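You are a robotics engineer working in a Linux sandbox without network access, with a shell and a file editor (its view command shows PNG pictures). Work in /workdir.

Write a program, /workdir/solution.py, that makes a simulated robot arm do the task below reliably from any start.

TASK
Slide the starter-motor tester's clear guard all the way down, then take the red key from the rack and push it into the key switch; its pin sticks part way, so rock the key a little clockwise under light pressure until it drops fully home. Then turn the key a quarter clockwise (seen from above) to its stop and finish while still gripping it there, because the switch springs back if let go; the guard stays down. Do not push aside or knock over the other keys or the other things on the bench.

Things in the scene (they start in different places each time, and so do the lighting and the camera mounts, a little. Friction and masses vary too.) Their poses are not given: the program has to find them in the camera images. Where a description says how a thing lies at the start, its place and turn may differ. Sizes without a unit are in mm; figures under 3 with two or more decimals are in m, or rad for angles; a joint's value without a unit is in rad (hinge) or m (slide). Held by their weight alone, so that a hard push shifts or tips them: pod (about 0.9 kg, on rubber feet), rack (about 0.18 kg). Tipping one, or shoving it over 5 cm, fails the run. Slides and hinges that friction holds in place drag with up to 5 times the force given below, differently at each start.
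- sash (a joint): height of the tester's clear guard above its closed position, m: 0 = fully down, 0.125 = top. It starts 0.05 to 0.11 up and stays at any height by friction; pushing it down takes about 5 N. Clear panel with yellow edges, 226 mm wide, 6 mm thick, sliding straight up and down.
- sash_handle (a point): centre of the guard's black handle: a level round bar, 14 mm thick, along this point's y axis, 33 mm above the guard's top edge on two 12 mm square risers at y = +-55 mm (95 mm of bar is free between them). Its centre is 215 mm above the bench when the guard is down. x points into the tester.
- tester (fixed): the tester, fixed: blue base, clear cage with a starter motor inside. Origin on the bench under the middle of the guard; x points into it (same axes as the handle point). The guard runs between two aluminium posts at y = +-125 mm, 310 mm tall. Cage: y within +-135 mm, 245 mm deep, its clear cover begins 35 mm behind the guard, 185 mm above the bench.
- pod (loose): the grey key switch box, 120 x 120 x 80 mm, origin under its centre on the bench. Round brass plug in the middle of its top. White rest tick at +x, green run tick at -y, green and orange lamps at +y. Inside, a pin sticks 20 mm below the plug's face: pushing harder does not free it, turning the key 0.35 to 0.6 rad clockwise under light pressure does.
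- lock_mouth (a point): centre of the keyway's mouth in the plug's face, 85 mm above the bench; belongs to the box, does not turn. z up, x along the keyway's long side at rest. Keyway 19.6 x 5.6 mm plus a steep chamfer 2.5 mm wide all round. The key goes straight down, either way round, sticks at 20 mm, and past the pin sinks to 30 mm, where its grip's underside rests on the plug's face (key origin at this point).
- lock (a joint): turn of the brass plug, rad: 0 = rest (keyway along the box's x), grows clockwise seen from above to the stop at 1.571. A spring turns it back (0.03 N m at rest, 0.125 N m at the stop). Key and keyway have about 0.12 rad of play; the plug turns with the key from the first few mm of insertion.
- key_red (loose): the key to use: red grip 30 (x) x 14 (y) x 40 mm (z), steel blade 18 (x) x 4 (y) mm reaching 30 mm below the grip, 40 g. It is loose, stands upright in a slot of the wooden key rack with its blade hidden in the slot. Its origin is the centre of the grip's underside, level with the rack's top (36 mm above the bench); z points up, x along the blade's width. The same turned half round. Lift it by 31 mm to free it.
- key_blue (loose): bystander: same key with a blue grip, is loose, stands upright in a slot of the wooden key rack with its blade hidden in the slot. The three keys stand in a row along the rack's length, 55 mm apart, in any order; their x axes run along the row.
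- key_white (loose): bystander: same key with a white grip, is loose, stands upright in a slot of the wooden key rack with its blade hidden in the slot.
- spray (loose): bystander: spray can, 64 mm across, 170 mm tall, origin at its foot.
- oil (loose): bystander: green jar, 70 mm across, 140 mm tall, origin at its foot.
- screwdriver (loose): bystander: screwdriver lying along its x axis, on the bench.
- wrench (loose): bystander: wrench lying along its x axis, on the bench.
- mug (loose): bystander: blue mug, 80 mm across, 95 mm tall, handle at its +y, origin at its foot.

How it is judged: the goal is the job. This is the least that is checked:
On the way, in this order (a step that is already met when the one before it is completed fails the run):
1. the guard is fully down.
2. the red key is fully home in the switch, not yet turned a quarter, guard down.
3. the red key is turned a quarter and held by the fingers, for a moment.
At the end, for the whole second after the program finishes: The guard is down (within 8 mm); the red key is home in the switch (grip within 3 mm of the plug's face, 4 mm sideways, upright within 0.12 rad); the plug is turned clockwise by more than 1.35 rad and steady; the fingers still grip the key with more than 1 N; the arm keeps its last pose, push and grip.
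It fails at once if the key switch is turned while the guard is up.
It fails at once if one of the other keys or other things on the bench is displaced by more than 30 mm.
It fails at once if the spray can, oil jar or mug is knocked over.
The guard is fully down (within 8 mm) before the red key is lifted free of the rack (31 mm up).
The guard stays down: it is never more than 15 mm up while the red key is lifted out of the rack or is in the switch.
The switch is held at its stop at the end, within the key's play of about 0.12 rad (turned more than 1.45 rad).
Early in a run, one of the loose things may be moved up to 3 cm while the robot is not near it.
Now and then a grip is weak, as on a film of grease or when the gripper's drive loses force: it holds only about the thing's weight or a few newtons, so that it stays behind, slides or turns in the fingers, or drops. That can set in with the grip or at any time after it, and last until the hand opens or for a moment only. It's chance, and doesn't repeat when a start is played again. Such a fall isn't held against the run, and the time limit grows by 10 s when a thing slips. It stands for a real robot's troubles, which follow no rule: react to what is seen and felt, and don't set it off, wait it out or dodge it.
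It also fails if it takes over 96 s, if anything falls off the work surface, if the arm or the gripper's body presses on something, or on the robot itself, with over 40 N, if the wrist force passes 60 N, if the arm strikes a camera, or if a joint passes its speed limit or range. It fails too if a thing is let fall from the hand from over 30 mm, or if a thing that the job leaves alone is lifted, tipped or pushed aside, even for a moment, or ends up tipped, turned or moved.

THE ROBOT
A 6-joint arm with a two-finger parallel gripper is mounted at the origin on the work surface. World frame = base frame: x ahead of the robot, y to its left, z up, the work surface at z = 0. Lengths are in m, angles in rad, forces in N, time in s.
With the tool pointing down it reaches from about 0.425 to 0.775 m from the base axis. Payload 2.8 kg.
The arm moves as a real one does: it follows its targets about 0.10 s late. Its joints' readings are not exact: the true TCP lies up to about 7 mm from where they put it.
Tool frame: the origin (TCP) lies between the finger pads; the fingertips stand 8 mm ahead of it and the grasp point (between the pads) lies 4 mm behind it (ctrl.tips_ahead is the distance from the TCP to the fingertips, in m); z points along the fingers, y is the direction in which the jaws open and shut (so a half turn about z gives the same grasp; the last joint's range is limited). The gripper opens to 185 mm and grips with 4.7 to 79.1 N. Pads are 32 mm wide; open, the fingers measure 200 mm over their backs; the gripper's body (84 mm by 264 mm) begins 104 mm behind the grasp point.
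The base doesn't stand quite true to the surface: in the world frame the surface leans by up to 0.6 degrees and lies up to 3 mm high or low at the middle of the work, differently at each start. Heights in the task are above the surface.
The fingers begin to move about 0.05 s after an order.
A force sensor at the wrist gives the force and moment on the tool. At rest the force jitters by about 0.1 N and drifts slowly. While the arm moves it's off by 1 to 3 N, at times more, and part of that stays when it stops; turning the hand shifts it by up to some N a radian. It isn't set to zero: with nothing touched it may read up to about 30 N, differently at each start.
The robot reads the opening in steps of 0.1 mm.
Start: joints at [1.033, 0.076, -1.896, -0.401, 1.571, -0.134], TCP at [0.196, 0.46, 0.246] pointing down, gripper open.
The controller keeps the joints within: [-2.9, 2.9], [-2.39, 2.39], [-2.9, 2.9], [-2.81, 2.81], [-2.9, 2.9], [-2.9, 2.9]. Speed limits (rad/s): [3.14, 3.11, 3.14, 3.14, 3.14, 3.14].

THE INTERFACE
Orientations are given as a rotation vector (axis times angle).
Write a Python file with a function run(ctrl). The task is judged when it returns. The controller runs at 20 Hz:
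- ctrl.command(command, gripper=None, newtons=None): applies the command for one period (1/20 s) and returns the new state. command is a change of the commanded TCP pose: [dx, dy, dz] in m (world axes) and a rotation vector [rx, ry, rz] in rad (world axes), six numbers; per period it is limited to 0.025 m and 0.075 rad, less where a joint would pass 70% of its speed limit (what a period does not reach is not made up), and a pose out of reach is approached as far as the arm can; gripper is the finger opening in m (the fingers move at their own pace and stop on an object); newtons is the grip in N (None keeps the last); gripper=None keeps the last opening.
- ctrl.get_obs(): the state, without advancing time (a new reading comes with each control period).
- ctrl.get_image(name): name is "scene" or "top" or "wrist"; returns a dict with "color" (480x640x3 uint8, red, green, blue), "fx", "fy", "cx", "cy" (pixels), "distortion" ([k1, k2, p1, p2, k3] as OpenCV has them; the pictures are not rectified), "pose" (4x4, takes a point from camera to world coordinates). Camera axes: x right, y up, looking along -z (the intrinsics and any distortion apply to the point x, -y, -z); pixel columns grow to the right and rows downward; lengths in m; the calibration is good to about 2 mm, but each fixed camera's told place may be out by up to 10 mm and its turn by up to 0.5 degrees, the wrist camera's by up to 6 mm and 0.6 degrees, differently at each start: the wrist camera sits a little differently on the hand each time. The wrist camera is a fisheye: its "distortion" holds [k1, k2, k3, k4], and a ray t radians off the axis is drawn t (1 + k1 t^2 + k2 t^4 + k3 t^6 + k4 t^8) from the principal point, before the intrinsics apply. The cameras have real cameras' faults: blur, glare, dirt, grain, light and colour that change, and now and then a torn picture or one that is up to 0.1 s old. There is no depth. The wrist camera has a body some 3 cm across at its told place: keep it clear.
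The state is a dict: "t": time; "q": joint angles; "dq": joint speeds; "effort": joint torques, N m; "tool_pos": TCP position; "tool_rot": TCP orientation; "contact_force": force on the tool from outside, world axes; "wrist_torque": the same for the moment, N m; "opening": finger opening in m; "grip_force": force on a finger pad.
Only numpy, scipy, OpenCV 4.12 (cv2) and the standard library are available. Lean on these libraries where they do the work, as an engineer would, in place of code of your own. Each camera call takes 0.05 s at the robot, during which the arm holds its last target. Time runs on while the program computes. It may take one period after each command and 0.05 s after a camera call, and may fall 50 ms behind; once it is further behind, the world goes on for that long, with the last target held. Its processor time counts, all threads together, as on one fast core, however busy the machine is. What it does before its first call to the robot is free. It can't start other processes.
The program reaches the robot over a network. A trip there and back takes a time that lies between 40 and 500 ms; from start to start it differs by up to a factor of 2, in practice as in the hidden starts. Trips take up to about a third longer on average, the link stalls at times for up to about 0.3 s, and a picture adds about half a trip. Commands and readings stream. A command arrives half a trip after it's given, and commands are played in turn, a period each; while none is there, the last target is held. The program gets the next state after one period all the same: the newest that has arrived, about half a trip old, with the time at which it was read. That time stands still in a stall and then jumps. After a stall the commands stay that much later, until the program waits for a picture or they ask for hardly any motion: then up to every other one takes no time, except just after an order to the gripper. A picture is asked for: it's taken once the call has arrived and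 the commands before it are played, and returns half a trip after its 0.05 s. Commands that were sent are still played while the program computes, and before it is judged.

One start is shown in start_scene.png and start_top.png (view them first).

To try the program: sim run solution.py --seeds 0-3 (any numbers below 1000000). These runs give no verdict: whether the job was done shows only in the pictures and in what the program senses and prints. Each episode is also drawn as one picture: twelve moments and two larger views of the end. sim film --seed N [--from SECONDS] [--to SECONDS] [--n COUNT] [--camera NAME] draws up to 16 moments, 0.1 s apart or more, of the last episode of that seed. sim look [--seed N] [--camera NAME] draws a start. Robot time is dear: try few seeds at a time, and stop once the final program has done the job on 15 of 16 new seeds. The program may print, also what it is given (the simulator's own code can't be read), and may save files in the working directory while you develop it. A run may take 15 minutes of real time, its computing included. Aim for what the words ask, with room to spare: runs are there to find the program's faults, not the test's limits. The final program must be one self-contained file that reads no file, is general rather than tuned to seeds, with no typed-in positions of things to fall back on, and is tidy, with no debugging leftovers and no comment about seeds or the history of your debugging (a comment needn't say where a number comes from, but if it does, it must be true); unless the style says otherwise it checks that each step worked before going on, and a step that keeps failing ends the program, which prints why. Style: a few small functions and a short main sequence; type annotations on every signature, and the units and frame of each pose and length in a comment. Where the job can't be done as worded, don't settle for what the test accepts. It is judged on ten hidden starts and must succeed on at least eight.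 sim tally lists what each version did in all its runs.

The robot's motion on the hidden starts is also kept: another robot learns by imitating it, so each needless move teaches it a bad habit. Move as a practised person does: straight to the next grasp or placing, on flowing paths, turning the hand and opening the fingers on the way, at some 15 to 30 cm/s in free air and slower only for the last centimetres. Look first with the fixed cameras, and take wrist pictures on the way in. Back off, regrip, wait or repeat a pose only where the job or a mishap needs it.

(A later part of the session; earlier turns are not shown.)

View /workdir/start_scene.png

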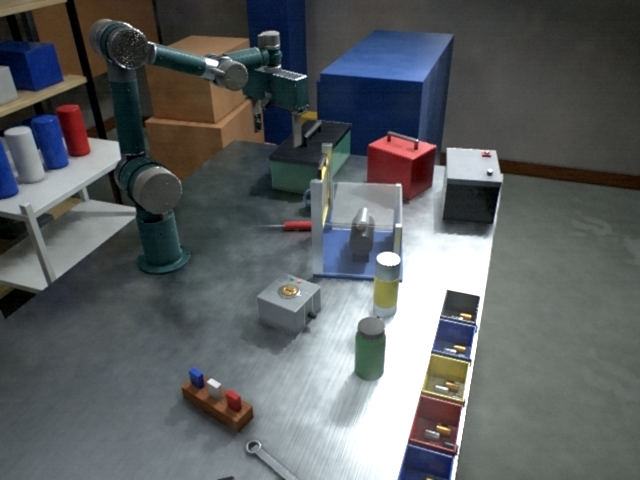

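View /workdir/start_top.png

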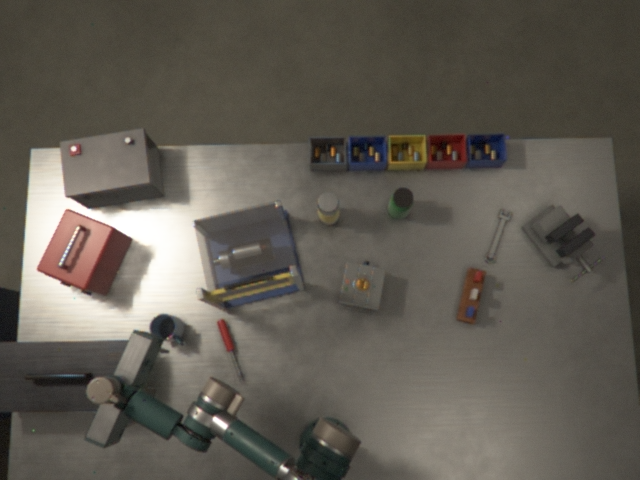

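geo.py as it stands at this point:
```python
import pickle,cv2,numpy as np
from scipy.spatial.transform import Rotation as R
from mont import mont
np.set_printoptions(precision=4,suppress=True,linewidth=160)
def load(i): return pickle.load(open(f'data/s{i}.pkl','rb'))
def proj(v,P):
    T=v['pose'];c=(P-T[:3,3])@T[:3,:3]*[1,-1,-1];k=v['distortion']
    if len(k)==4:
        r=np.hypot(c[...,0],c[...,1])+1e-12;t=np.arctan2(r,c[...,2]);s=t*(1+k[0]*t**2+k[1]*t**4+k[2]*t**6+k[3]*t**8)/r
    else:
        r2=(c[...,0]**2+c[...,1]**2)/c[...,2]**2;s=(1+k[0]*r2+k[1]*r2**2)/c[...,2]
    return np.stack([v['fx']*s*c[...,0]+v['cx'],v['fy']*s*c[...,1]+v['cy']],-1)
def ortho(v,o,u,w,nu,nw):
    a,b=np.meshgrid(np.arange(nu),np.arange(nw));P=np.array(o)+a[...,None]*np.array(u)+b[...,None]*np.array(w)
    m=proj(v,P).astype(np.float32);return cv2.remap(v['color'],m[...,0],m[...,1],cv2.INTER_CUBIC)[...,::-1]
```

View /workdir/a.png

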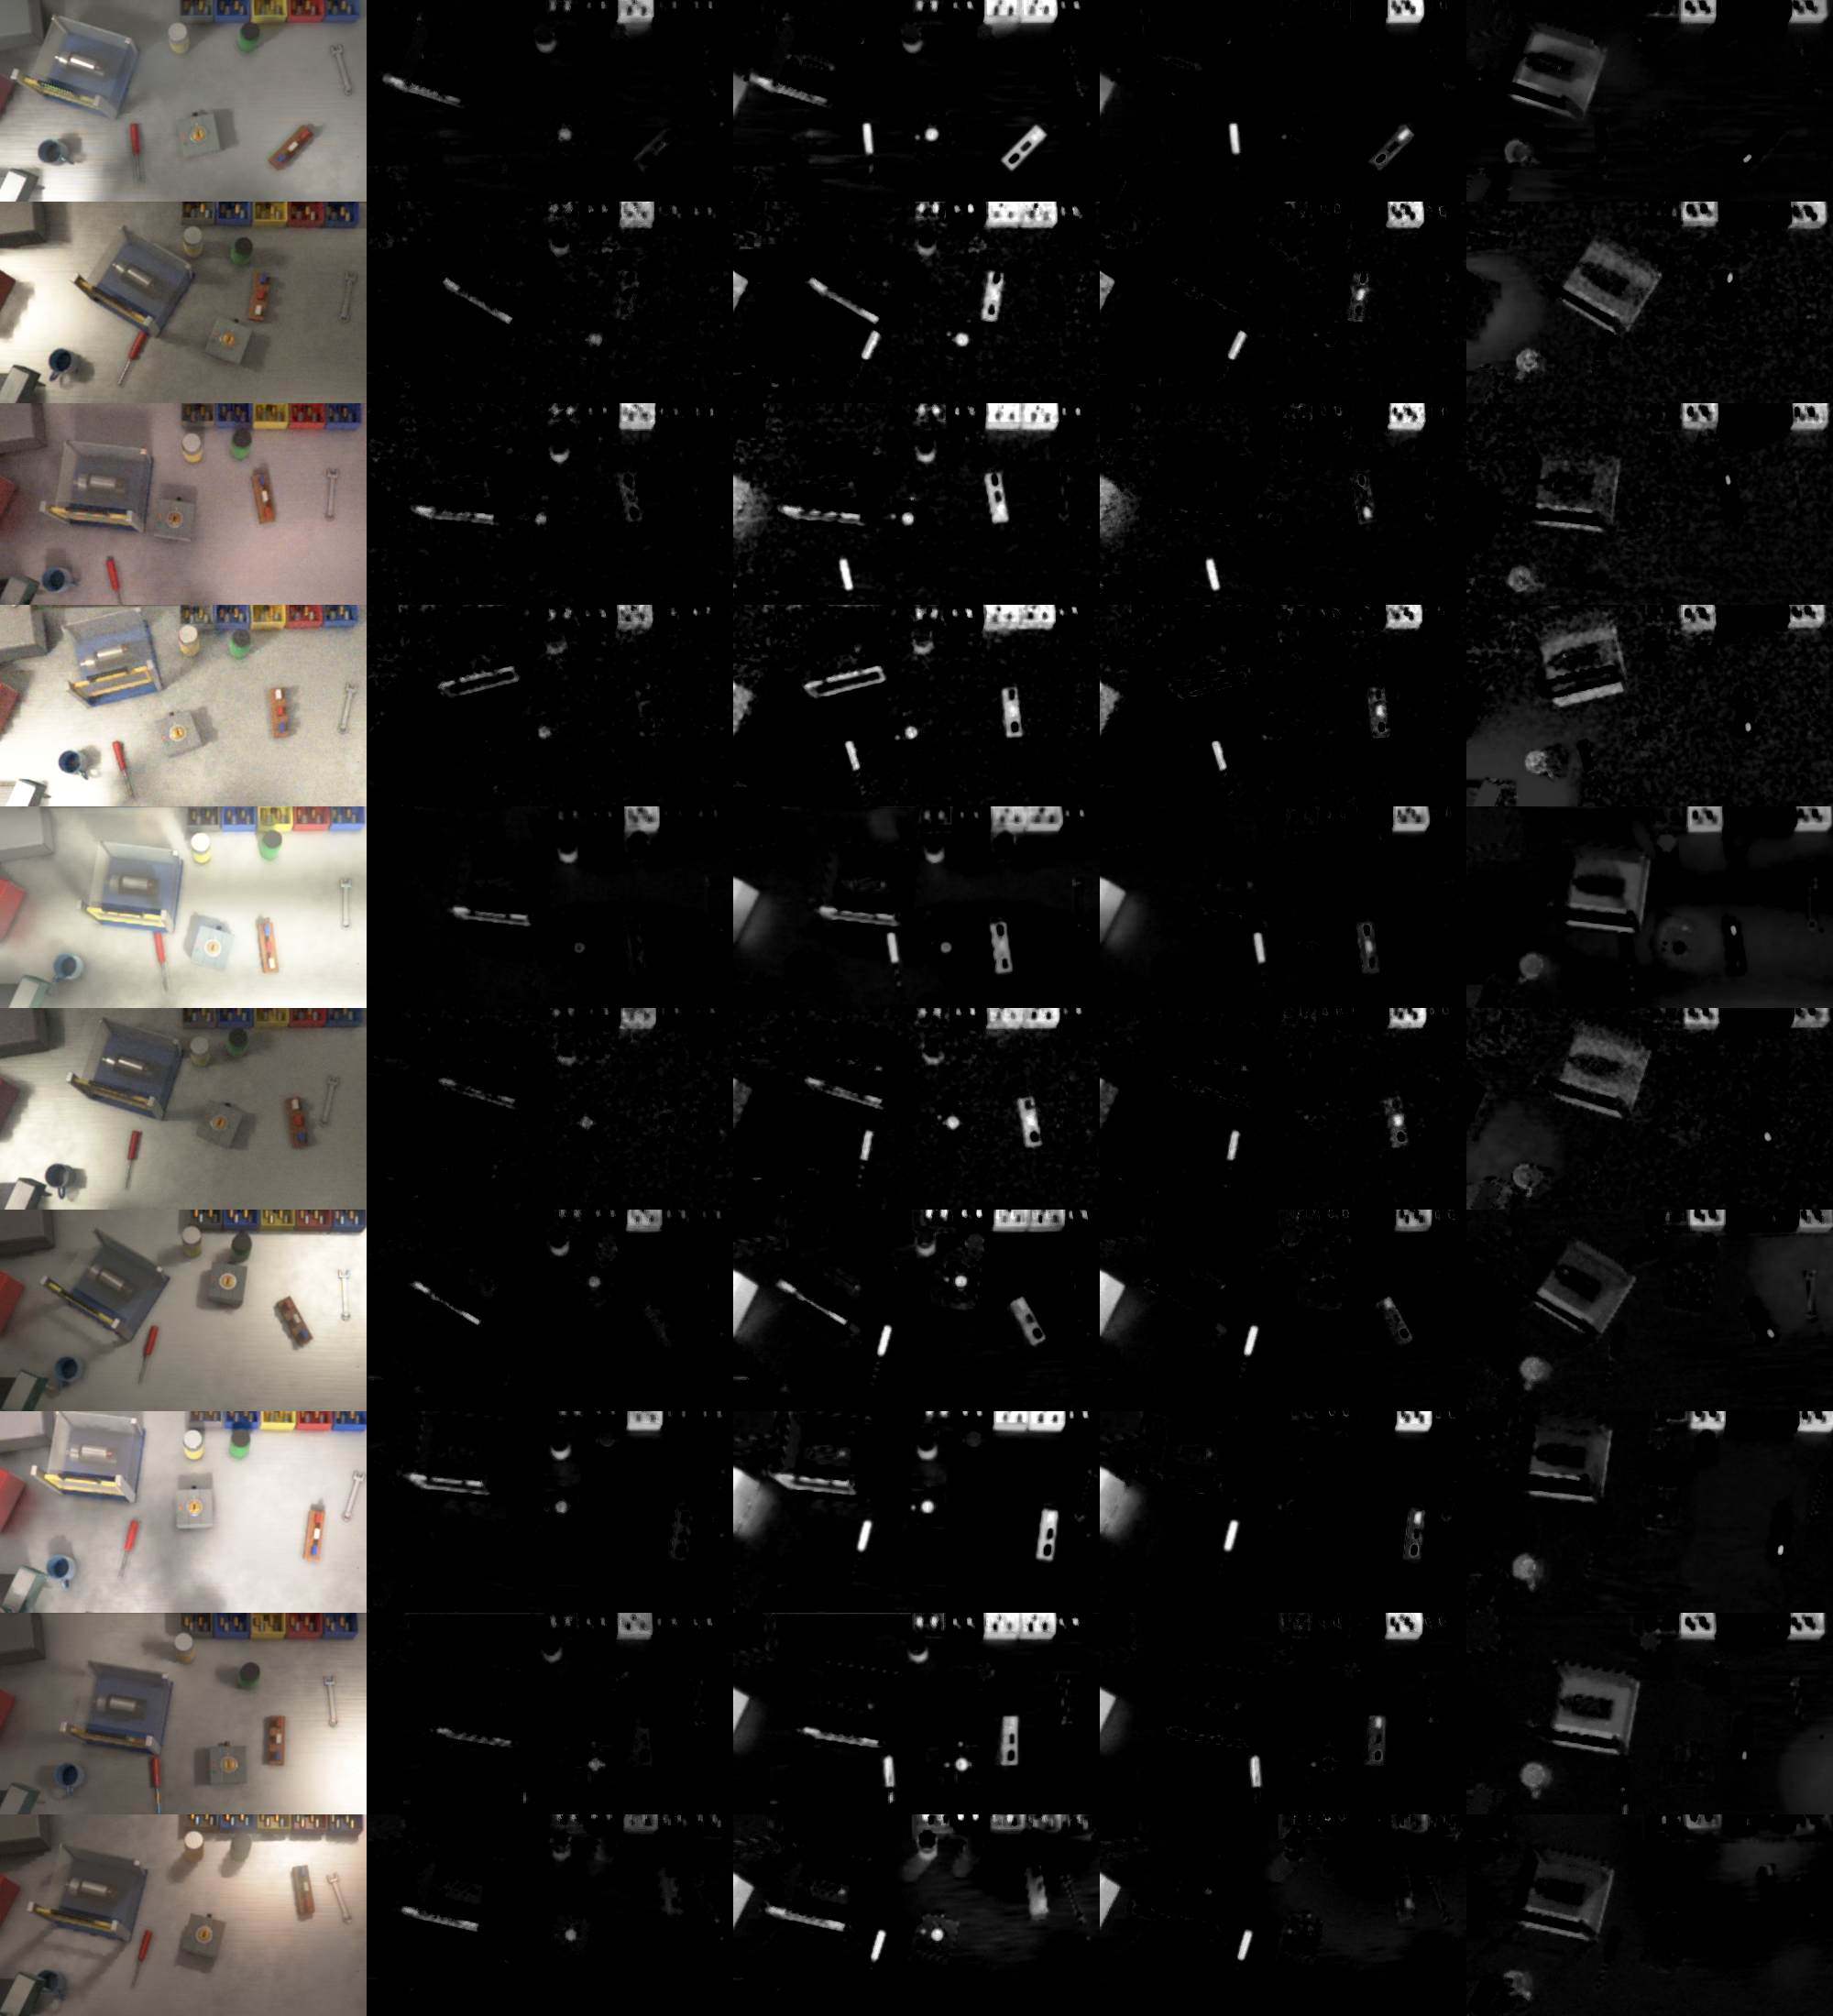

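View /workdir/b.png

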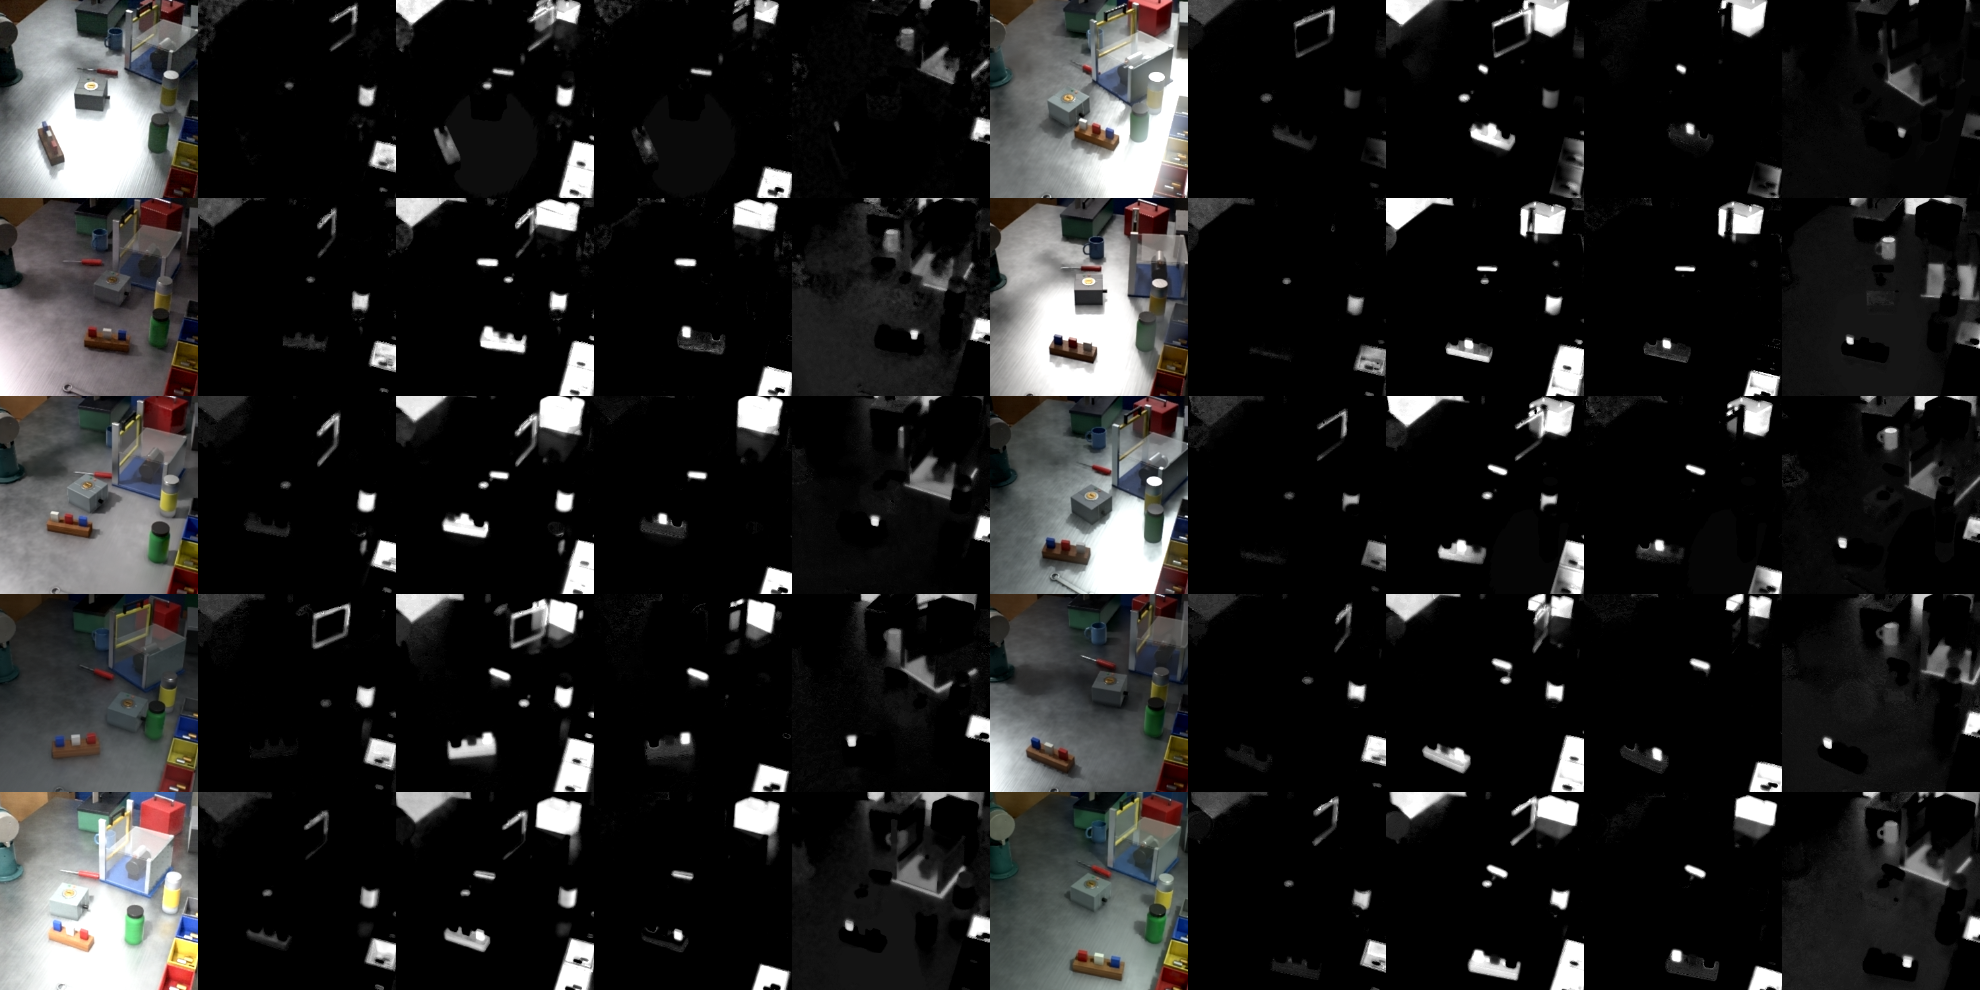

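```bash
cd /workdir; cat > v4.py <<'E'
from geo import *
import time
from scipy.optimize import minimize
cv2.setNumThreads(1)
def feats(img):
    f=cv2.medianBlur(img,3).astype(np.float32)
    s=f[::8,::8].reshape(-1,3); s=s[(s.max(1)<240)&(s.min(1)>15)]
    g=np.median(s/s.mean(1,keepdims=True),0)
    r,gr,b=[c/k for c,k in zip(cv2.split(f),g)]; n=np.maximum(np.maximum(r,gr),b)+25
    return dict(yellow=(np.minimum(r,gr)-b-np.maximum(r-gr,0)*.5)/n,warm=(r-b)/n,orange=(r-gr)/n,red=(r-gr-abs(gr-b))/n,blue=(b-np.maximum(r,gr))/n)
def samp(v,F,P):
    m=proj(v,P).astype(np.float32); return cv2.remap(F,m,None,cv2.INTER_LINEAR)
C=.005
gx,gy=np.meshgrid(np.arange(0.2,.95,C),np.arange(-.8,.8,C),indexing='ij')
reach=(np.hypot(gx,gy)>.4)&(np.hypot(gx,gy)<.8)
def plan(v,F,z): return samp(v,F,np.dstack([gx,gy,gx*0+z]))
def bar(L,W,M,a):
    n=int((L/2+M+.01)/C);u,w=np.meshgrid(*[np.arange(-n,n+1)*C]*2,indexing='ij')
    s,t=u*np.cos(a)+w*np.sin(a),-u*np.sin(a)+w*np.cos(a)
    d=np.maximum(abs(s)-L/2,abs(t)-W/2); i=np.clip(.5-d/C,0,1);o=np.clip(.5-(d-M)/C,0,1)-i
    return (i/i.sum()-o/o.sum()).astype(np.float32)
def findbar(m,L,W,M):
    A=np.arange(-np.pi/2,np.pi/2,np.pi/24)
    S=np.array([cv2.filter2D(m,-1,bar(L,W,M,a))*reach for a in A])
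    k,i,j=np.unravel_index(S.argmax(),S.shape); S2=S.max(0)*(np.hypot(gx-gx[i,j],gy-gy[i,j])>.13)
    return np.array([gx[i,j],gy[i,j],A[k]]),S.max(),S2.max()
def disc(m):
    u,w=np.meshgrid(*[np.arange(-7,8)*C]*2);r=np.hypot(u,w)
    k=(r<.013).astype(np.float32)
    return cv2.filter2D(m,-1,k/k.sum())-cv2.dilate(abs(cv2.blur(m,(2,2))),((r>.027)&(r<.034)).astype(np.uint8))
if __name__=='__main__':
  out=[]
  for i in range(24):
    d=load(i);t=time.process_time();T=feats(d['top']['color']);S=feats(d['scene']['color'])
    rack=findbar(np.clip(plan(d['top'],T['orange'],.036),0,.15),.165,.048,.025)
    g=findbar(np.clip(plan(d['top'],T['yellow'],.2),0,.2),.226,.03,.025)
    a=disc(plan(d['top'],T['warm'],.085));b=cv2.dilate(disc(plan(d['scene'],S['warm'],.085)),np.ones((13,13),np.uint8))
    s=(a+.5*np.maximum(b,0))*reach;k=np.unravel_index(s.argmax(),s.shape);p=np.array([gx[k],gy[k]])
    print(i,'rack',rack[0],'%.3f %.3f'%rack[1:],'guard',g[0],'%.3f %.3f'%g[1:],'pod',p,'%.2f %.2f %.2f'%(a[k],b[k],(s*(np.hypot(gx-p[0],gy-p[1])>.05)).max()),'%.2f'%(time.process_time()-t))
    out.append((rack[0],g[0],p))
  pickle.dump(out,open('coarse.pkl','wb'))
E
python3 v4.py
```

```text
0 rack [ 0.415  -0.335  -0.7854] 0.109 0.069 guard [0.585  0.42   1.1781] 0.108 0.044 pod [ 0.46  -0.025] 0.38 0.26 0.10 0.28
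1 rack [ 0.435  -0.275  -0.1309] 0.104 0.075 guard [ 0.565  0.39  -1.309] 0.075 0.058 pod [ 0.58 -0.04] 0.33 0.31 0.13 0.28
2 rack [ 0.6    -0.23   -0.1309] 0.103 0.069 guard [0.55   0.24   1.0472] 0.082 0.054 pod [ 0.45  -0.125] 0.36 0.32 0.10 0.24
3 rack [ 0.48   -0.28   -0.1309] 0.095 0.070 guard [ 0.535   0.26   -1.4399] 0.050 0.038 pod [ 0.535 -0.04 ] 0.36 0.28 0.12 0.24
4 rack [ 0.535  -0.245  -0.1309] 0.104 0.075 guard [ 0.57   0.25  -1.309] 0.072 0.048 pod [ 0.505 -0.055] 0.36 0.36 0.15 0.24
5 rack [ 0.45   -0.18   -0.1309] 0.103 0.066 guard [0.58   0.28   1.4399] 0.077 0.048 pod [ 0.57  -0.045] 0.37 0.18 0.11 0.24
6 rack [ 0.595  -0.255   0.1309] 0.096 0.072 guard [0.51   0.305  1.4399] 0.101 0.056 pod [0.52 0.04] 0.32 0.30 0.13 0.25
7 rack [ 0.51   -0.375  -0.5236] 0.105 0.070 guard [0.62  0.285 1.309] 0.081 0.043 pod [ 0.575 -0.04 ] 0.39 0.35 0.14 0.24
8 rack [ 0.5    -0.285  -0.2618] 0.101 0.074 guard [ 0.545   0.34   -1.4399] 0.077 0.048 pod [ 0.595 -0.16 ] 0.34 0.26 0.12 0.24
9 rack [ 0.555 -0.29   0.   ] 0.099 0.062 guard [ 0.66   0.255 -1.309] 0.075 0.036 pod [0.49 0.05] 0.30 0.24 0.22 0.24
10 rack [ 0.62   -0.215   0.3927] 0.096 0.073 guard [ 0.68    0.28   -1.5708] 0.069 0.043 pod [ 0.54  -0.085] 0.41 0.34 0.13 0.30
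11 rack [ 0.42   -0.235   0.1309] 0.104 0.065 guard [0.505  0.225  1.4399] 0.103 0.055 pod [ 0.415 -0.05 ] 0.09 0.37 0.09 0.24
12 rack [ 0.535  -0.22    0.2618] 0.106 0.072 guard [ 0.625   0.22   -1.5708] 0.046 0.041 pod [ 0.505 -0.07 ] 0.36 0.23 0.10 0.24
13 rack [ 0.525  -0.34    0.1309] 0.101 0.061 guard [0.6   0.26  1.309] 0.046 0.032 pod [ 0.52  -0.075] 0.30 0.34 0.11 0.24
14 rack [ 0.4    -0.38   -0.7854] 0.097 0.071 guard [ 0.485   0.42   -1.4399] 0.084 0.046 pod [0.61 0.01] 0.37 0.21 0.18 0.24
15 rack [ 0.525  -0.32    0.5236] 0.090 0.069 guard [0.545  0.365  1.0472] 0.066 0.046 pod [ 0.645 -0.09 ] 0.32 0.31 0.11 0.24
16 rack [ 0.54   -0.245   0.3927] 0.108 0.078 guard [ 0.52    0.25   -1.5708] 0.086 0.042 pod [ 0.52 -0.07] 0.36 0.15 0.14 0.26
17 rack [ 0.595  -0.385   0.2618] 0.093 0.049 guard [ 0.77  -0.205  0.   ] 0.055 0.050 pod [ 0.475 -0.16 ] 0.35 0.18 0.13 0.24
18 rack [ 0.48   -0.385  -0.1309] 0.107 0.075 guard [0.6    0.375  1.4399] 0.090 0.048 pod [0.555 0.015] 0.32 0.31 0.10 0.24
19 rack [ 0.495 -0.28   0.   ] 0.110 0.073 guard [0.48   0.255  1.4399] 0.064 0.033 pod [ 0.41 -0.12] 0.35 0.22 0.08 0.24
20 rack [ 0.415  -0.41   -0.5236] 0.103 0.076 guard [ 0.56   0.17  -1.309] 0.062 0.042 pod [ 0.435 -0.09 ] 0.35 0.37 0.15 0.25
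21 rack [ 0.515  -0.205  -0.1309] 0.103 0.068 guard [0.495  0.27   1.1781] 0.066 0.033 pod [ 0.445 -0.065] 0.37 0.28 0.11 0.23
22 rack [ 0.51   -0.335  -0.3927] 0.093 0.061 guard [ 0.495   0.31   -1.5708] 0.080 0.040 pod [ 0.45  -0.075] 0.39 0.31 0.14 0.24
23 rack [ 0.425   0.155  -0.2618] 0.065 0.062 guard [0.505 0.355 1.309] 0.106 0.052 pod [ 0.48  -0.045] 0.35 0.36 0.15 0.24
```

```bash
cd /workdir; cat > v5.py <<'E'
from v4 import *
co=pickle.load(open('coarse.pkl','rb'))
def line(a,b,n): return np.linspace(a,b,n)
def frame(hw,z0,z1,x=-.004): return np.vstack([line([x,-hw,z0],[x,hw,z0],14),line([x,-hw,z1],[x,hw,z1],14),line([x,hw,z0],[x,hw,z1],10),line([x,-hw,z0],[x,-hw,z1],10)])
def place(P,q):
    q=np.atleast_2d(q);c,s=np.cos(q[:,3:4]),np.sin(q[:,3:4])
    return np.stack([q[:,0:1]+c*P[:,0]-s*P[:,1],q[:,1:2]+s*P[:,0]+c*P[:,1],q[:,2:3]+P[:,2]],-1)
P=frame(.107,.018,.176)
N=np.vstack([frame(.09,.035,.159),frame(.124,.001,.193)])
def sc(v,F,q): return samp(v,F,place(P,q)).mean(1)-samp(v,F,place(N,q)).mean(1)
ims=[];res=[]
for i in range(24):
    d=load(i);v=d['wrist'];F=np.clip(feats(v['color'])['yellow'],0,.3);Fb=cv2.GaussianBlur(F,(0,0),1.5)
    g=co[i][1] if i!=17 else [.54,.28,1.1]; yaw=(g[2]+np.pi)%np.pi-np.pi/2
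    G=np.stack(np.meshgrid(np.arange(-.05,.051,.01),np.arange(-.05,.051,.01),np.arange(.04,.121,.01),[-.15,-.075,0,.075,.15]),-1).reshape(-1,4)+[g[0],g[1],0,yaw]
    q=G[sc(v,Fb,G).argmax()]
    r=minimize(lambda q:-sc(v,Fb,q)[0],q,method='Nelder-Mead',options=dict(initial_simplex=q+np.vstack([np.zeros(4),np.diag([.006,.006,.006,.04])]),xatol=3e-4,fatol=1e-4));q=r.x
    post=place(np.array([[0,-.125,0]]),q)[0,0,:2];dd=post-co[i][2]
    print(i,q,r.fun,r.nfev,q[[0,1,3]]-[g[0],g[1],yaw],'post %.3f %.0f'%(np.hypot(*dd),np.degrees(np.arctan2(dd[1],dd[0]))))
    res.append(q)
    c,s=np.cos(q[3]),np.sin(q[3]);ey=np.array([-s,c,0])
    im=ortho(v,np.array([q[0],q[1],.36])+.16*ey,-ey*.001,[0,0,-.001],320,380).copy()
    for y,z in [(y,z) for y in(-.113,.113) for z in (.012+q[2],.182+q[2])]+[(0,.215+q[2]),(.055,.215+q[2]),(-.055,.215+q[2]),(.125,.31),(-.125,.31),(.125,0)]: cv2.circle(im,(int(160-y*1000),int(360-z*1000)),2,(0,0,255),-1)
    ims.append(im)
cv2.imwrite('a.png',mont(ims,6));pickle.dump(res,open('guard.pkl','wb'))
E
python3 v5.py
```

View /workdir/a.png

```text
0 [ 0.5634  0.3633  0.0737 -0.3155] -0.26703009009361267 91 [-0.0216 -0.0567  0.0772] post 0.277 77
1 [0.5632 0.3298 0.0869 0.1765] -0.2378760129213333 94 [-0.0018 -0.0602 -0.0853] post 0.247 89
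2 [ 0.537   0.2011  0.0977 -0.5406] -0.1328309178352356 120 [-0.013  -0.0389 -0.017 ] post 0.220 84
3 [0.5516 0.2483 0.0675 0.0851] -0.15462325513362885 99 [ 0.0166 -0.0117 -0.0458] post 0.166 81
4 [0.5767 0.2194 0.0691 0.1896] -0.1285640299320221 125 [ 0.0067 -0.0306 -0.0722] post 0.179 58
5 [ 0.5921  0.2425  0.0908 -0.0466] -0.1521545797586441 116 [ 0.0121 -0.0375  0.0843] post 0.163 84
6 [ 0.5197  0.2797  0.0814 -0.0887] -0.1721574366092682 118 [ 0.0097 -0.0253  0.0422] post 0.116 96
7 [ 0.6251  0.2584  0.0761 -0.2887] -0.18771681189537048 92 [ 0.0051 -0.0266 -0.0269] post 0.179 85
8 [0.5463 0.3286 0.0608 0.0916] -0.2216218113899231 96 [ 0.0013 -0.0114 -0.0393] post 0.366 96
9 [0.6405 0.2232 0.0959 0.2446] -0.13830919563770294 104 [-0.0195 -0.0318 -0.0172] post 0.188 16
10 [ 0.6674  0.2466  0.0604 -0.0181] -0.22499088943004608 97 [-0.0126 -0.0334 -0.0181] post 0.242 59
11 [ 0.5354  0.1935  0.0484 -0.1121] -0.14096802473068237 127 [ 0.0304 -0.0315  0.0188] post 0.160 48
12 [0.6609 0.2065 0.0783 0.027 ] -0.1814393699169159 127 [ 0.0359 -0.0135  0.027 ] post 0.220 44
13 [ 0.5956  0.2202  0.1053 -0.3097] -0.1691056191921234 101 [-0.0044 -0.0398 -0.0479] post 0.180 78
14 [0.5029 0.3884 0.0462 0.0429] -0.20496244728565216 82 [ 0.0179 -0.0316 -0.088 ] post 0.273 112
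15 [ 0.531   0.3271  0.0933 -0.5271] -0.20777596533298492 95 [-0.014  -0.0379 -0.0035] post 0.356 120
16 [0.5355 0.2325 0.0715 0.0581] -0.15113405883312225 77 [ 0.0155 -0.0175  0.0581] post 0.179 83
17 [ 0.5129  0.2559  0.0978 -0.4899] -0.15514619648456573 122 [-0.0271 -0.0241 -0.0191] post 0.306 94
18 [ 0.6023  0.3342  0.0618 -0.1304] -0.24225692451000214 83 [ 0.0023 -0.0408  0.0005] post 0.198 81
19 [ 0.4834  0.2081  0.0611 -0.1839] -0.10826294124126434 126 [ 0.0034 -0.0469 -0.053 ] post 0.211 76
20 [0.5749 0.1575 0.0769 0.2221] -0.07660689204931259 98 [ 0.0149 -0.0125 -0.0397] post 0.209 37
21 [ 0.4897  0.2257  0.0695 -0.3475] -0.12349964678287506 106 [-0.0053 -0.0443  0.0452] post 0.173 89
22 [0.513  0.2756 0.0583 0.0694] -0.15627937018871307 147 [ 0.018  -0.0344  0.0694] post 0.237 72
23 [ 0.5019  0.3327  0.0968 -0.228 ] -0.13801242411136627 79 [-0.0031 -0.0223  0.0338] post 0.256 91
```

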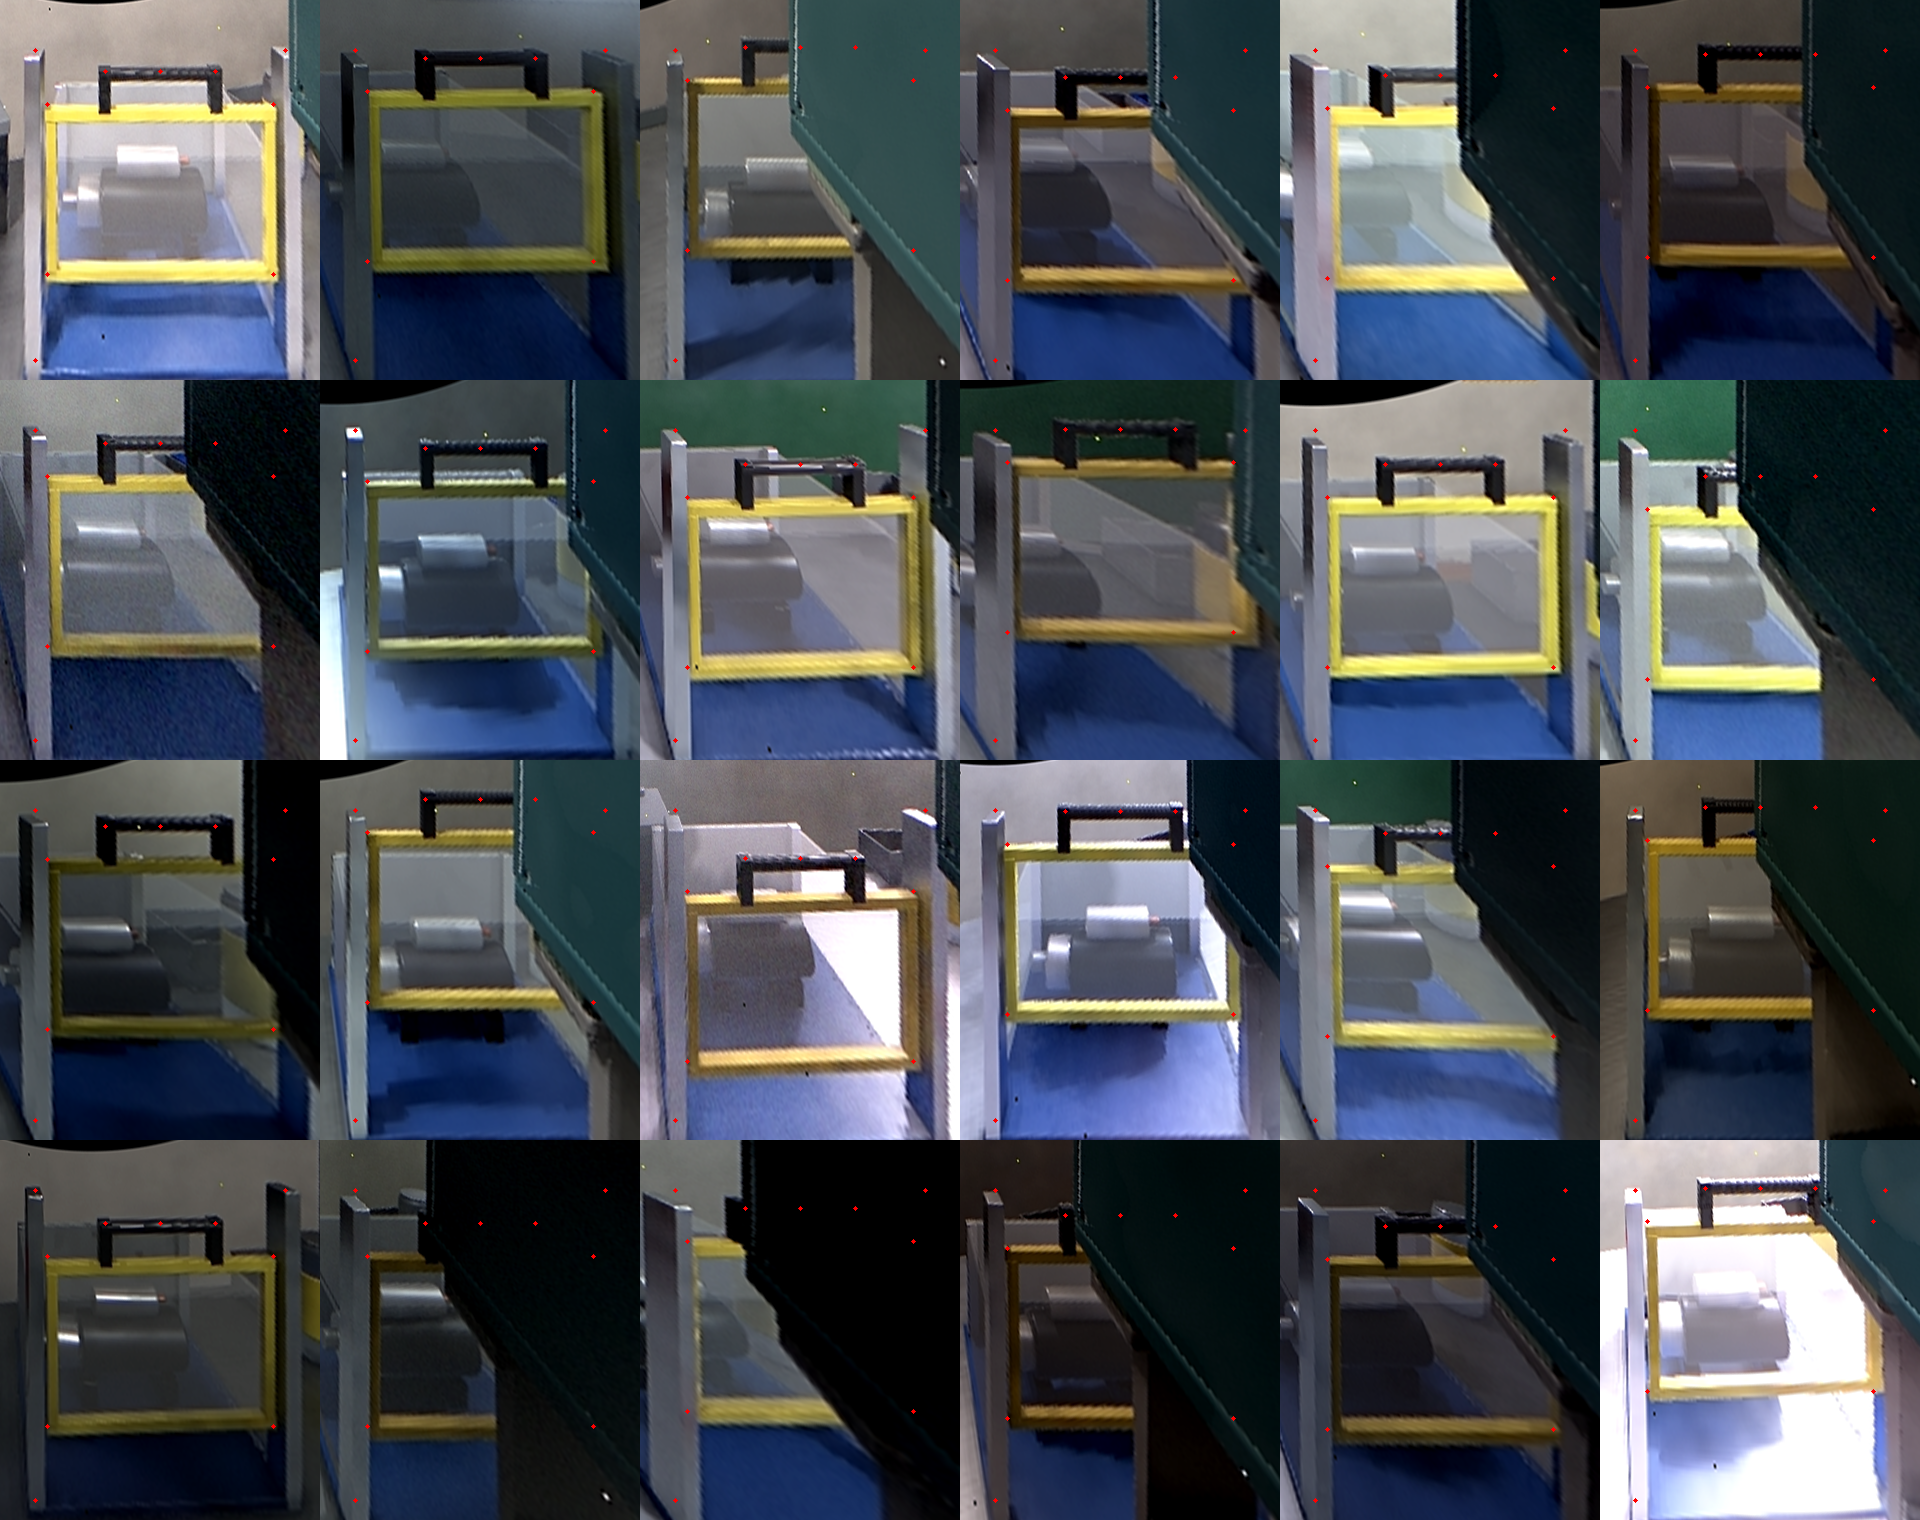

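```bash
cd /workdir; cat > ex1.py <<'E'
import pickle,time,numpy as np
from scipy.spatial.transform import Rotation as R
def down(yaw): return R.from_euler('z',yaw)*R.from_euler('x',np.pi)
def run(ctrl):
    im=ctrl.get_image('top')
    seed=min(range(24),key=lambda i:abs(pickle.load(open(f'/workdir/data/s{i}.pkl','rb'))['top']['pose']-im['pose']).sum())
    rack,_,pod=pickle.load(open('/workdir/coarse.pkl','rb'))[seed];g=pickle.load(open('/workdir/guard.pkl','rb'))[seed]
    o=ctrl.get_obs();S=dict(p=o['tool_pos'].copy(),r=R.from_rotvec(o['tool_rot']));log=[];pics=[]
    def step(p,r,gr=None):
        o=ctrl.command(np.r_[p-S['p'],(r*S['r'].inv()).as_rotvec()],gripper=gr);S['p']=np.array(p);S['r']=r;log.append((S['p'],r.as_rotvec(),o));return o
    def go(p,yaw,T,gr=None):
        p0,r0=S['p'],S['r'];d=(down(yaw)*r0.inv()).as_rotvec();n=int(T*20)
        for k in range(1,n+1):
            u=k/n;u=u*u*(3-2*u);step(p0+u*(np.array(p)-p0),R.from_rotvec(u*d)*r0,gr)
    def pic(n):
        for _ in range(4): step(S['p'],S['r'])
        pics.append((n,ctrl.get_image('wrist'),ctrl.get_obs()))
    pic('start')
    go([.4,.37,.37],.5,1.4,.045);pic('mid')
    go([g[0],g[1],.265+g[2]],g[3],1.4);pic('hover')
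    f0=ctrl.get_obs()['contact_force']
    while S['p'][2]>.205:
        o=step(S['p']-[0,0,.003 if S['p'][2]>.25 else .0005],S['r'])
        if (o['contact_force']-f0)[2]>30: break
    pic('down')
    go(S['p']+[0,0,.13],g[3],1);go([*pod,.35],0,1.5);pic('podhigh')
    go([*rack[:2],.2],rack[2],1.5);pic('rackhigh')
    go([*rack[:2],.115],rack[2],1);pic('rack')
    go([*rack[:2],.17],rack[2],.6)
    go([pod[0]+(.0 if seed!=6 else .0),pod[1]-(.0 if seed!=6 else .06),.16],0,1.5,.014);pic('pod')
    pickle.dump((log,pics),open(f'/workdir/data/e{seed}.pkl','wb'))
E
sim run ex1.py --seeds 0,1,6
```

```text
seed 0: stopped at 8.97 s: the force at the wrist passed 60 N (8.97 s)
  peaks (forces smoothed over 0.04 s; joint_speed as a share of its limit): {'wrist_N': 61.01, 'joint_speed': 0.23}
seed 1: stopped at 9.86 s: the force at the wrist passed 60 N (9.86 s)
  peaks (forces smoothed over 0.04 s; joint_speed as a share of its limit): {'wrist_N': 60.67, 'joint_speed': 0.19}
seed 6: stopped at 9.16 s: the force at the wrist passed 60 N (9.16 s)
  peaks (forces smoothed over 0.04 s; joint_speed as a share of its limit): {'wrist_N': 60.63, 'joint_speed': 0.19}
seed 0 drawn, picture: /workdir/pics/film_27_0.png
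seed 1 drawn, picture: /workdir/pics/film_27_1.png
seed 6 drawn, picture: /workdir/pics/film_27_6.png
3 run
```

View /workdir/pics/film_27_0.png

```bash
cd /workdir; sed -i 's/        if (o\[.contact_force.\]-f0)\[2\]>30: break/        f=o["contact_force"]-f0; H.append(f[2]); print("%.2f"%o["t"],S["p"][2].round(4),o["tool_pos"].round(4),f.round(1))\n        if S["p"][2]<.248 and f[2]>np.median(H[-20:])+5: break/; s/^    f0=ctrl/    H=[];f0=ctrl/; s/^    pic(.down.)/    step(S["p"]+[0,0,.002],S["r"]);pic("down")/' ex1.py; sim run ex1.py --seeds 0
```

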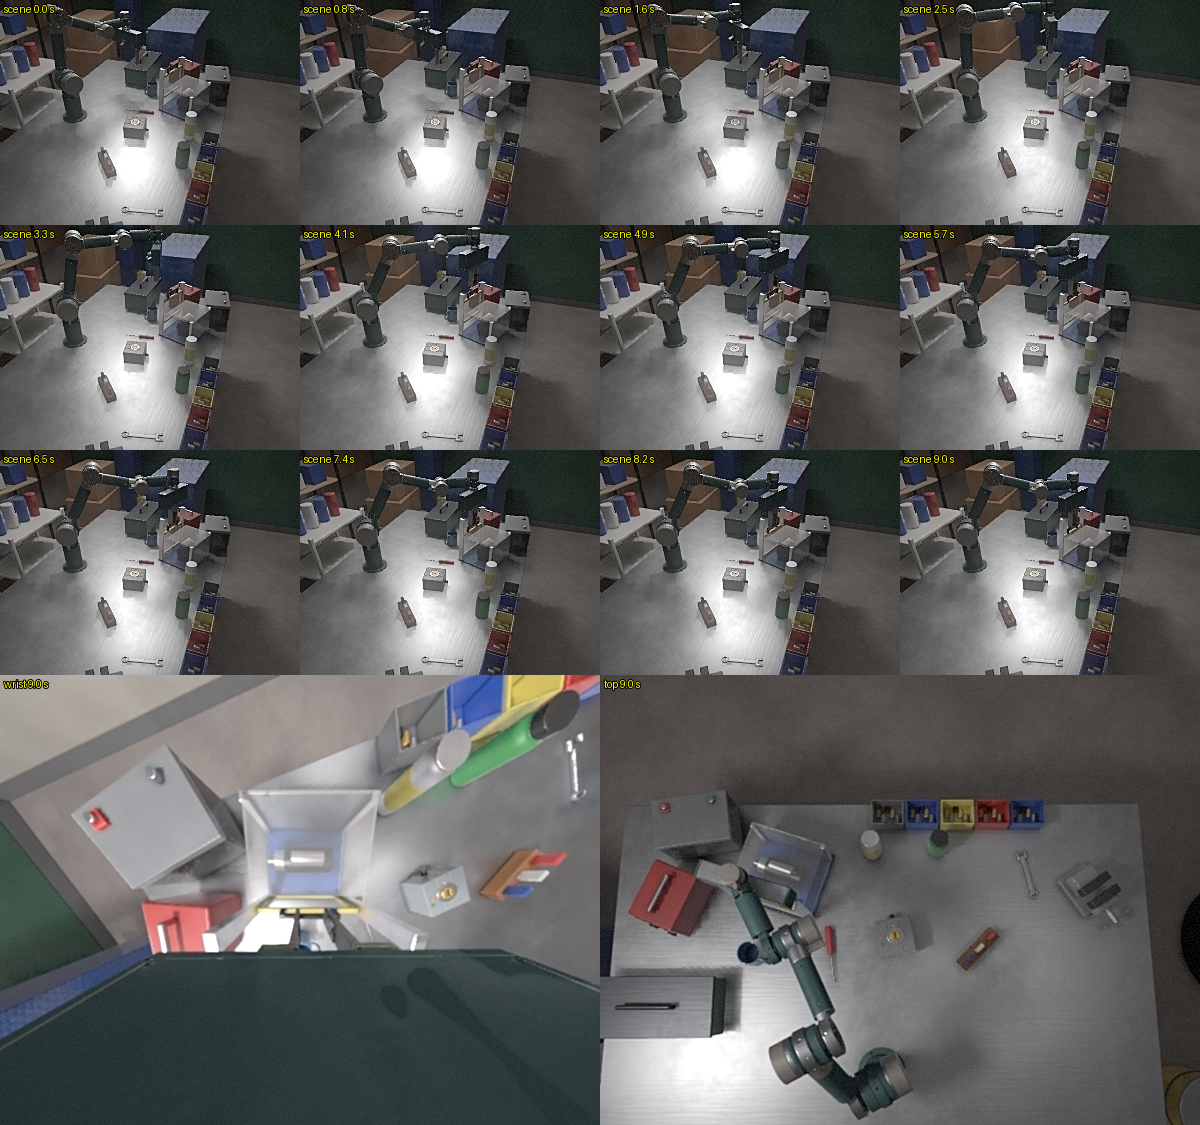

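```text
seed 0: ran (19.42 s)
  peaks (forces smoothed over 0.04 s; joint_speed as a share of its limit): {'wrist_N': 42.65, 'joint_speed': 0.32}
  printed:
    4.44 0.3357 [0.5636 0.3639 0.3386] [ 0.  -0.1 -0. ]
    4.48 0.3327 [0.5636 0.3639 0.3386] [-0.  0. -0.]
    4.55 0.3297 [0.5636 0.3639 0.3386] [-0.  -0.   0.1]
    4.59 0.3267 [0.5636 0.3639 0.3386] [0.1 0.  0.3]
    4.64 0.3237 [0.5641 0.3642 0.3381] [ 0.2 -0.1  1.4]
    4.70 0.3207 [0.5644 0.3643 0.3352] [-0.  -0.2  1.3]
    4.75 0.3177 [0.5641 0.3642 0.3317] [-0.1 -0.6  0.5]
    4.81 0.3147 [0.5637 0.364  0.3273] [-0.2 -0.3  0.1]
    4.86 0.3117 [0.5635 0.3639 0.324 ] [ 0.1 -0.5 -0.1]
    4.89 0.3087 [0.5635 0.3638 0.322 ] [0.1 0.1 0.2]
    4.95 0.3057 [0.5633 0.3638 0.3188] [-0.1 -0.1 -0.2]
    5.00 0.3027 [0.5634 0.3638 0.3165] [-0.1 -0.1  0.3]
    5.05 0.2997 [0.5637 0.3638 0.3141] [ 0.2 -0.3  0.6]
    5.10 0.2967 [0.5637 0.3638 0.3114] [-0.5 -0.   0.3]
    5.15 0.2937 [0.5636 0.3638 0.3083] [-0.9 -0.4  0.1]
    5.20 0.2907 [0.5635 0.3638 0.3053] [-0.1 -0.5  0. ]
    5.24 0.2877 [0.5636 0.3638 0.3029] [-1.6 -1.3  8.8]
    5.30 0.2847 [0.5637 0.3638 0.3003] [-5.1 -2.7  8. ]
    5.35 0.2817 [0.5637 0.3639 0.2981] [-6.9 -3.2  9.5]
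    5.39 0.2787 [0.5637 0.3639 0.296 ] [-6.9 -2.8  8.7]
    5.42 0.2757 [0.5637 0.3639 0.2947] [-7.1 -2.8  8.6]
    5.47 0.2727 [0.5637 0.3639 0.2916] [-6.7 -2.4  8.9]
    5.54 0.2697 [0.5636 0.3639 0.2882] [-6.6 -2.2  8.9]
    5.59 0.2667 [0.5636 0.3639 0.2858] [-7.2 -1.9  9.1]
    5.64 0.2637 [0.5636 0.3639 0.2834] [-7.1 -1.9  8.7]
    5.69 0.2607 [0.5636 0.3639 0.281 ] [-6.9 -2.   9. ]
    5.76 0.2577 [0.5636 0.3639 0.2777] [-7.7 -1.9  9.1]
    5.80 0.2547 [0.5636 0.3639 0.2754] [-7.8 -1.8  9.1]
    5.85 0.2517 [0.5636 0.3639 0.2724] [-7.7 -1.6  8.9]
    5.89 0.2487 [0.5636 0.3639 0.2698] [-7.8 -2.1  9.2]
    5.95 0.2482 [0.5636 0.3639 0.2662] [-7.7 -1.4  9.1]
    6.00 0.2477 [0.5636 0.3639 0.2632] [-7.9 -0.8  9.1]
    6.05 0.2472 [0.5635 0.3639 0.2601] [-8.7 -1.1  9.1]
    6.08 0.2467 [0.5635 0.3639 0.2581] [-8.5 -0.4  8.5]
    6.15 0.2462 [0.5634 0.3638 0.2548] [-5.3  1.1  8. ]
    6.21 0.2457 [0.5634 0.3639 0.2535] [-6.4  0.   8.2]
    6.23 0.2452 [0.5635 0.3639 0.2532] [-7.2 -0.3  8.4]
    6.30 0.2447 [0.5635 0.3639 0.2527] [-8.2 -0.5  8.5]
    6.35 0.2442 [0.5635 0.3639 0.2523] [-8.3 -0.4  8.7]
    6.38 0.2437 [0.5635 0.3639 0.252 ] [-8.2 -0.5  8.7]
    6.44 0.2432 [0.5635 0.3639 0.2515] [-8.5 -0.4  8.6]
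    6.49 0.2427 [0.5635 0.3639 0.251 ] [-8.6 -0.4  8.6]
    6.55 0.2422 [0.5635 0.3639 0.2504] [-8.7 -0.6  8.6]
    6.60 0.2417 [0.5635 0.3639 0.2499] [-8.6 -0.5  8.7]
    6.63 0.2412 [0.5635 0.3639 0.2495] [-8.7 -0.2  8.7]
    6.70 0.2407 [0.5635 0.3639 0.2488] [-8.4 -0.1  8.7]
    6.75 0.2402 [0.5635 0.3639 0.2483] [-8.7 -0.1  8.6]
    6.79 0.2397 [0.5635 0.3639 0.2479] [-8.9 -0.2  8.5]
    6.83 0.2392 [0.5635 0.3639 0.2475] [-8.9 -0.2  8.5]
    6.90 0.2387 [0.5635 0.3639 0.2468] [-9.  -0.1  9.1]
    6.95 0.2382 [0.5635 0.3639 0.2463] [-9.  -0.2  8.8]
    6.99 0.2377 [0.5635 0.3639 0.2459] [-8.9 -0.2  8.6]
    7.05 0.2372 [0.5635 0.3639 0.2453] [-9.  -0.4  8.6]
    7.10 0.2367 [0.5635 0.3639 0.2448] [-9.1  0.1  8.7]
    7.15 0.2362 [0.5635 0.3639 0.2443] [-9.  -0.   8.9]
    7.20 0.2357 [0.5635 0.3639 0.2438] [-8.9  0.2  8.6]
    7.24 0.2352 [0.5635 0.3639 0.2434] [-8.7  0.2  8.3]
    7.28 0.2347 [0.5635 0.3639 0.243 ] [-8.7 -0.   8.5]
    7.35 0.2342 [0.5635 0.3639 0.2423] [-8.8 -0.2  8.6]
    7.40 0.2337 [0.5635 0.3639 0.2418] [-9.  -0.2  8.7]
    7.44 0.2332 [0.5635 0.3639 0.2413] [-9.1 -0.2  8.3]
    7.50 0.2327 [0.5635 0.3639 0.2408] [-8.8 -0.1  8.7]
    7.56 0.2322 [0.5635 0.3639 0.2402] [-8.9  0.2  8.6]
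    7.57 0.2317 [0.5635 0.3639 0.2401] [-8.9  0.2  8.6]
    7.65 0.2312 [0.5635 0.3639 0.2392] [-9.   0.1  8.5]
    7.69 0.2307 [0.5635 0.3639 0.2388] [-9.   0.3  8.6]
    7.75 0.2302 [0.5635 0.3639 0.2382] [-9.2  0.3  8.5]
    7.80 0.2297 [0.5635 0.3639 0.2377] [-9.1  0.4  8.5]
    7.85 0.2292 [0.5635 0.3639 0.2372] [-9.1  0.2  8.7]
    7.90 0.2287 [0.5635 0.3639 0.2367] [-9.2  0.4  8.7]
    7.93 0.2282 [0.5635 0.3639 0.2364] [-9.   0.4  8.5]
    7.97 0.2277 [0.5635 0.3639 0.2359] [-9.4 -0.1  8.6]
    8.04 0.2272 [0.5635 0.3639 0.2353] [-9.3  0.3  8.6]
    8.09 0.2267 [0.5635 0.3639 0.2348] [-9.3  0.4  8.8]
    8.13 0.2262 [0.5635 0.3639 0.2343] [-9.4  0.2  8.6]
    8.19 0.2257 [0.5635 0.3639 0.2338] [-9.4  0.2  8.7]
    8.25 0.2252 [0.5635 0.3639 0.2332] [-9.7 -0.1  8.8]
    8.30 0.2247 [0.5635 0.3639 0.2327] [-9.6  0.1  8.8]
    8.33 0.2242 [0.5635 0.3639 0.2323] [-9.7 -0.3  9.1]
    8.38 0.2237 [0.5635 0.3639 0.2319] [-9.8 -0.1  8.7]
    8.46 0.2232 [0.5635 0.3639 0.2311] [-9.8  0.2  8.8]
    8.48 0.2227 [0.5635 0.3639 0.2308] [-9.6  0.1  8.8]
    8.55 0.2222 [0.5635 0.3639 0.2301] [-9.8  0.4  8.8]
    8.60 0.2217 [0.5636 0.364  0.23  ] [-15.   -2.1  15.8]
seed 0 drawn, picture: /workdir/pics/film_28_0.png
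1 run
```

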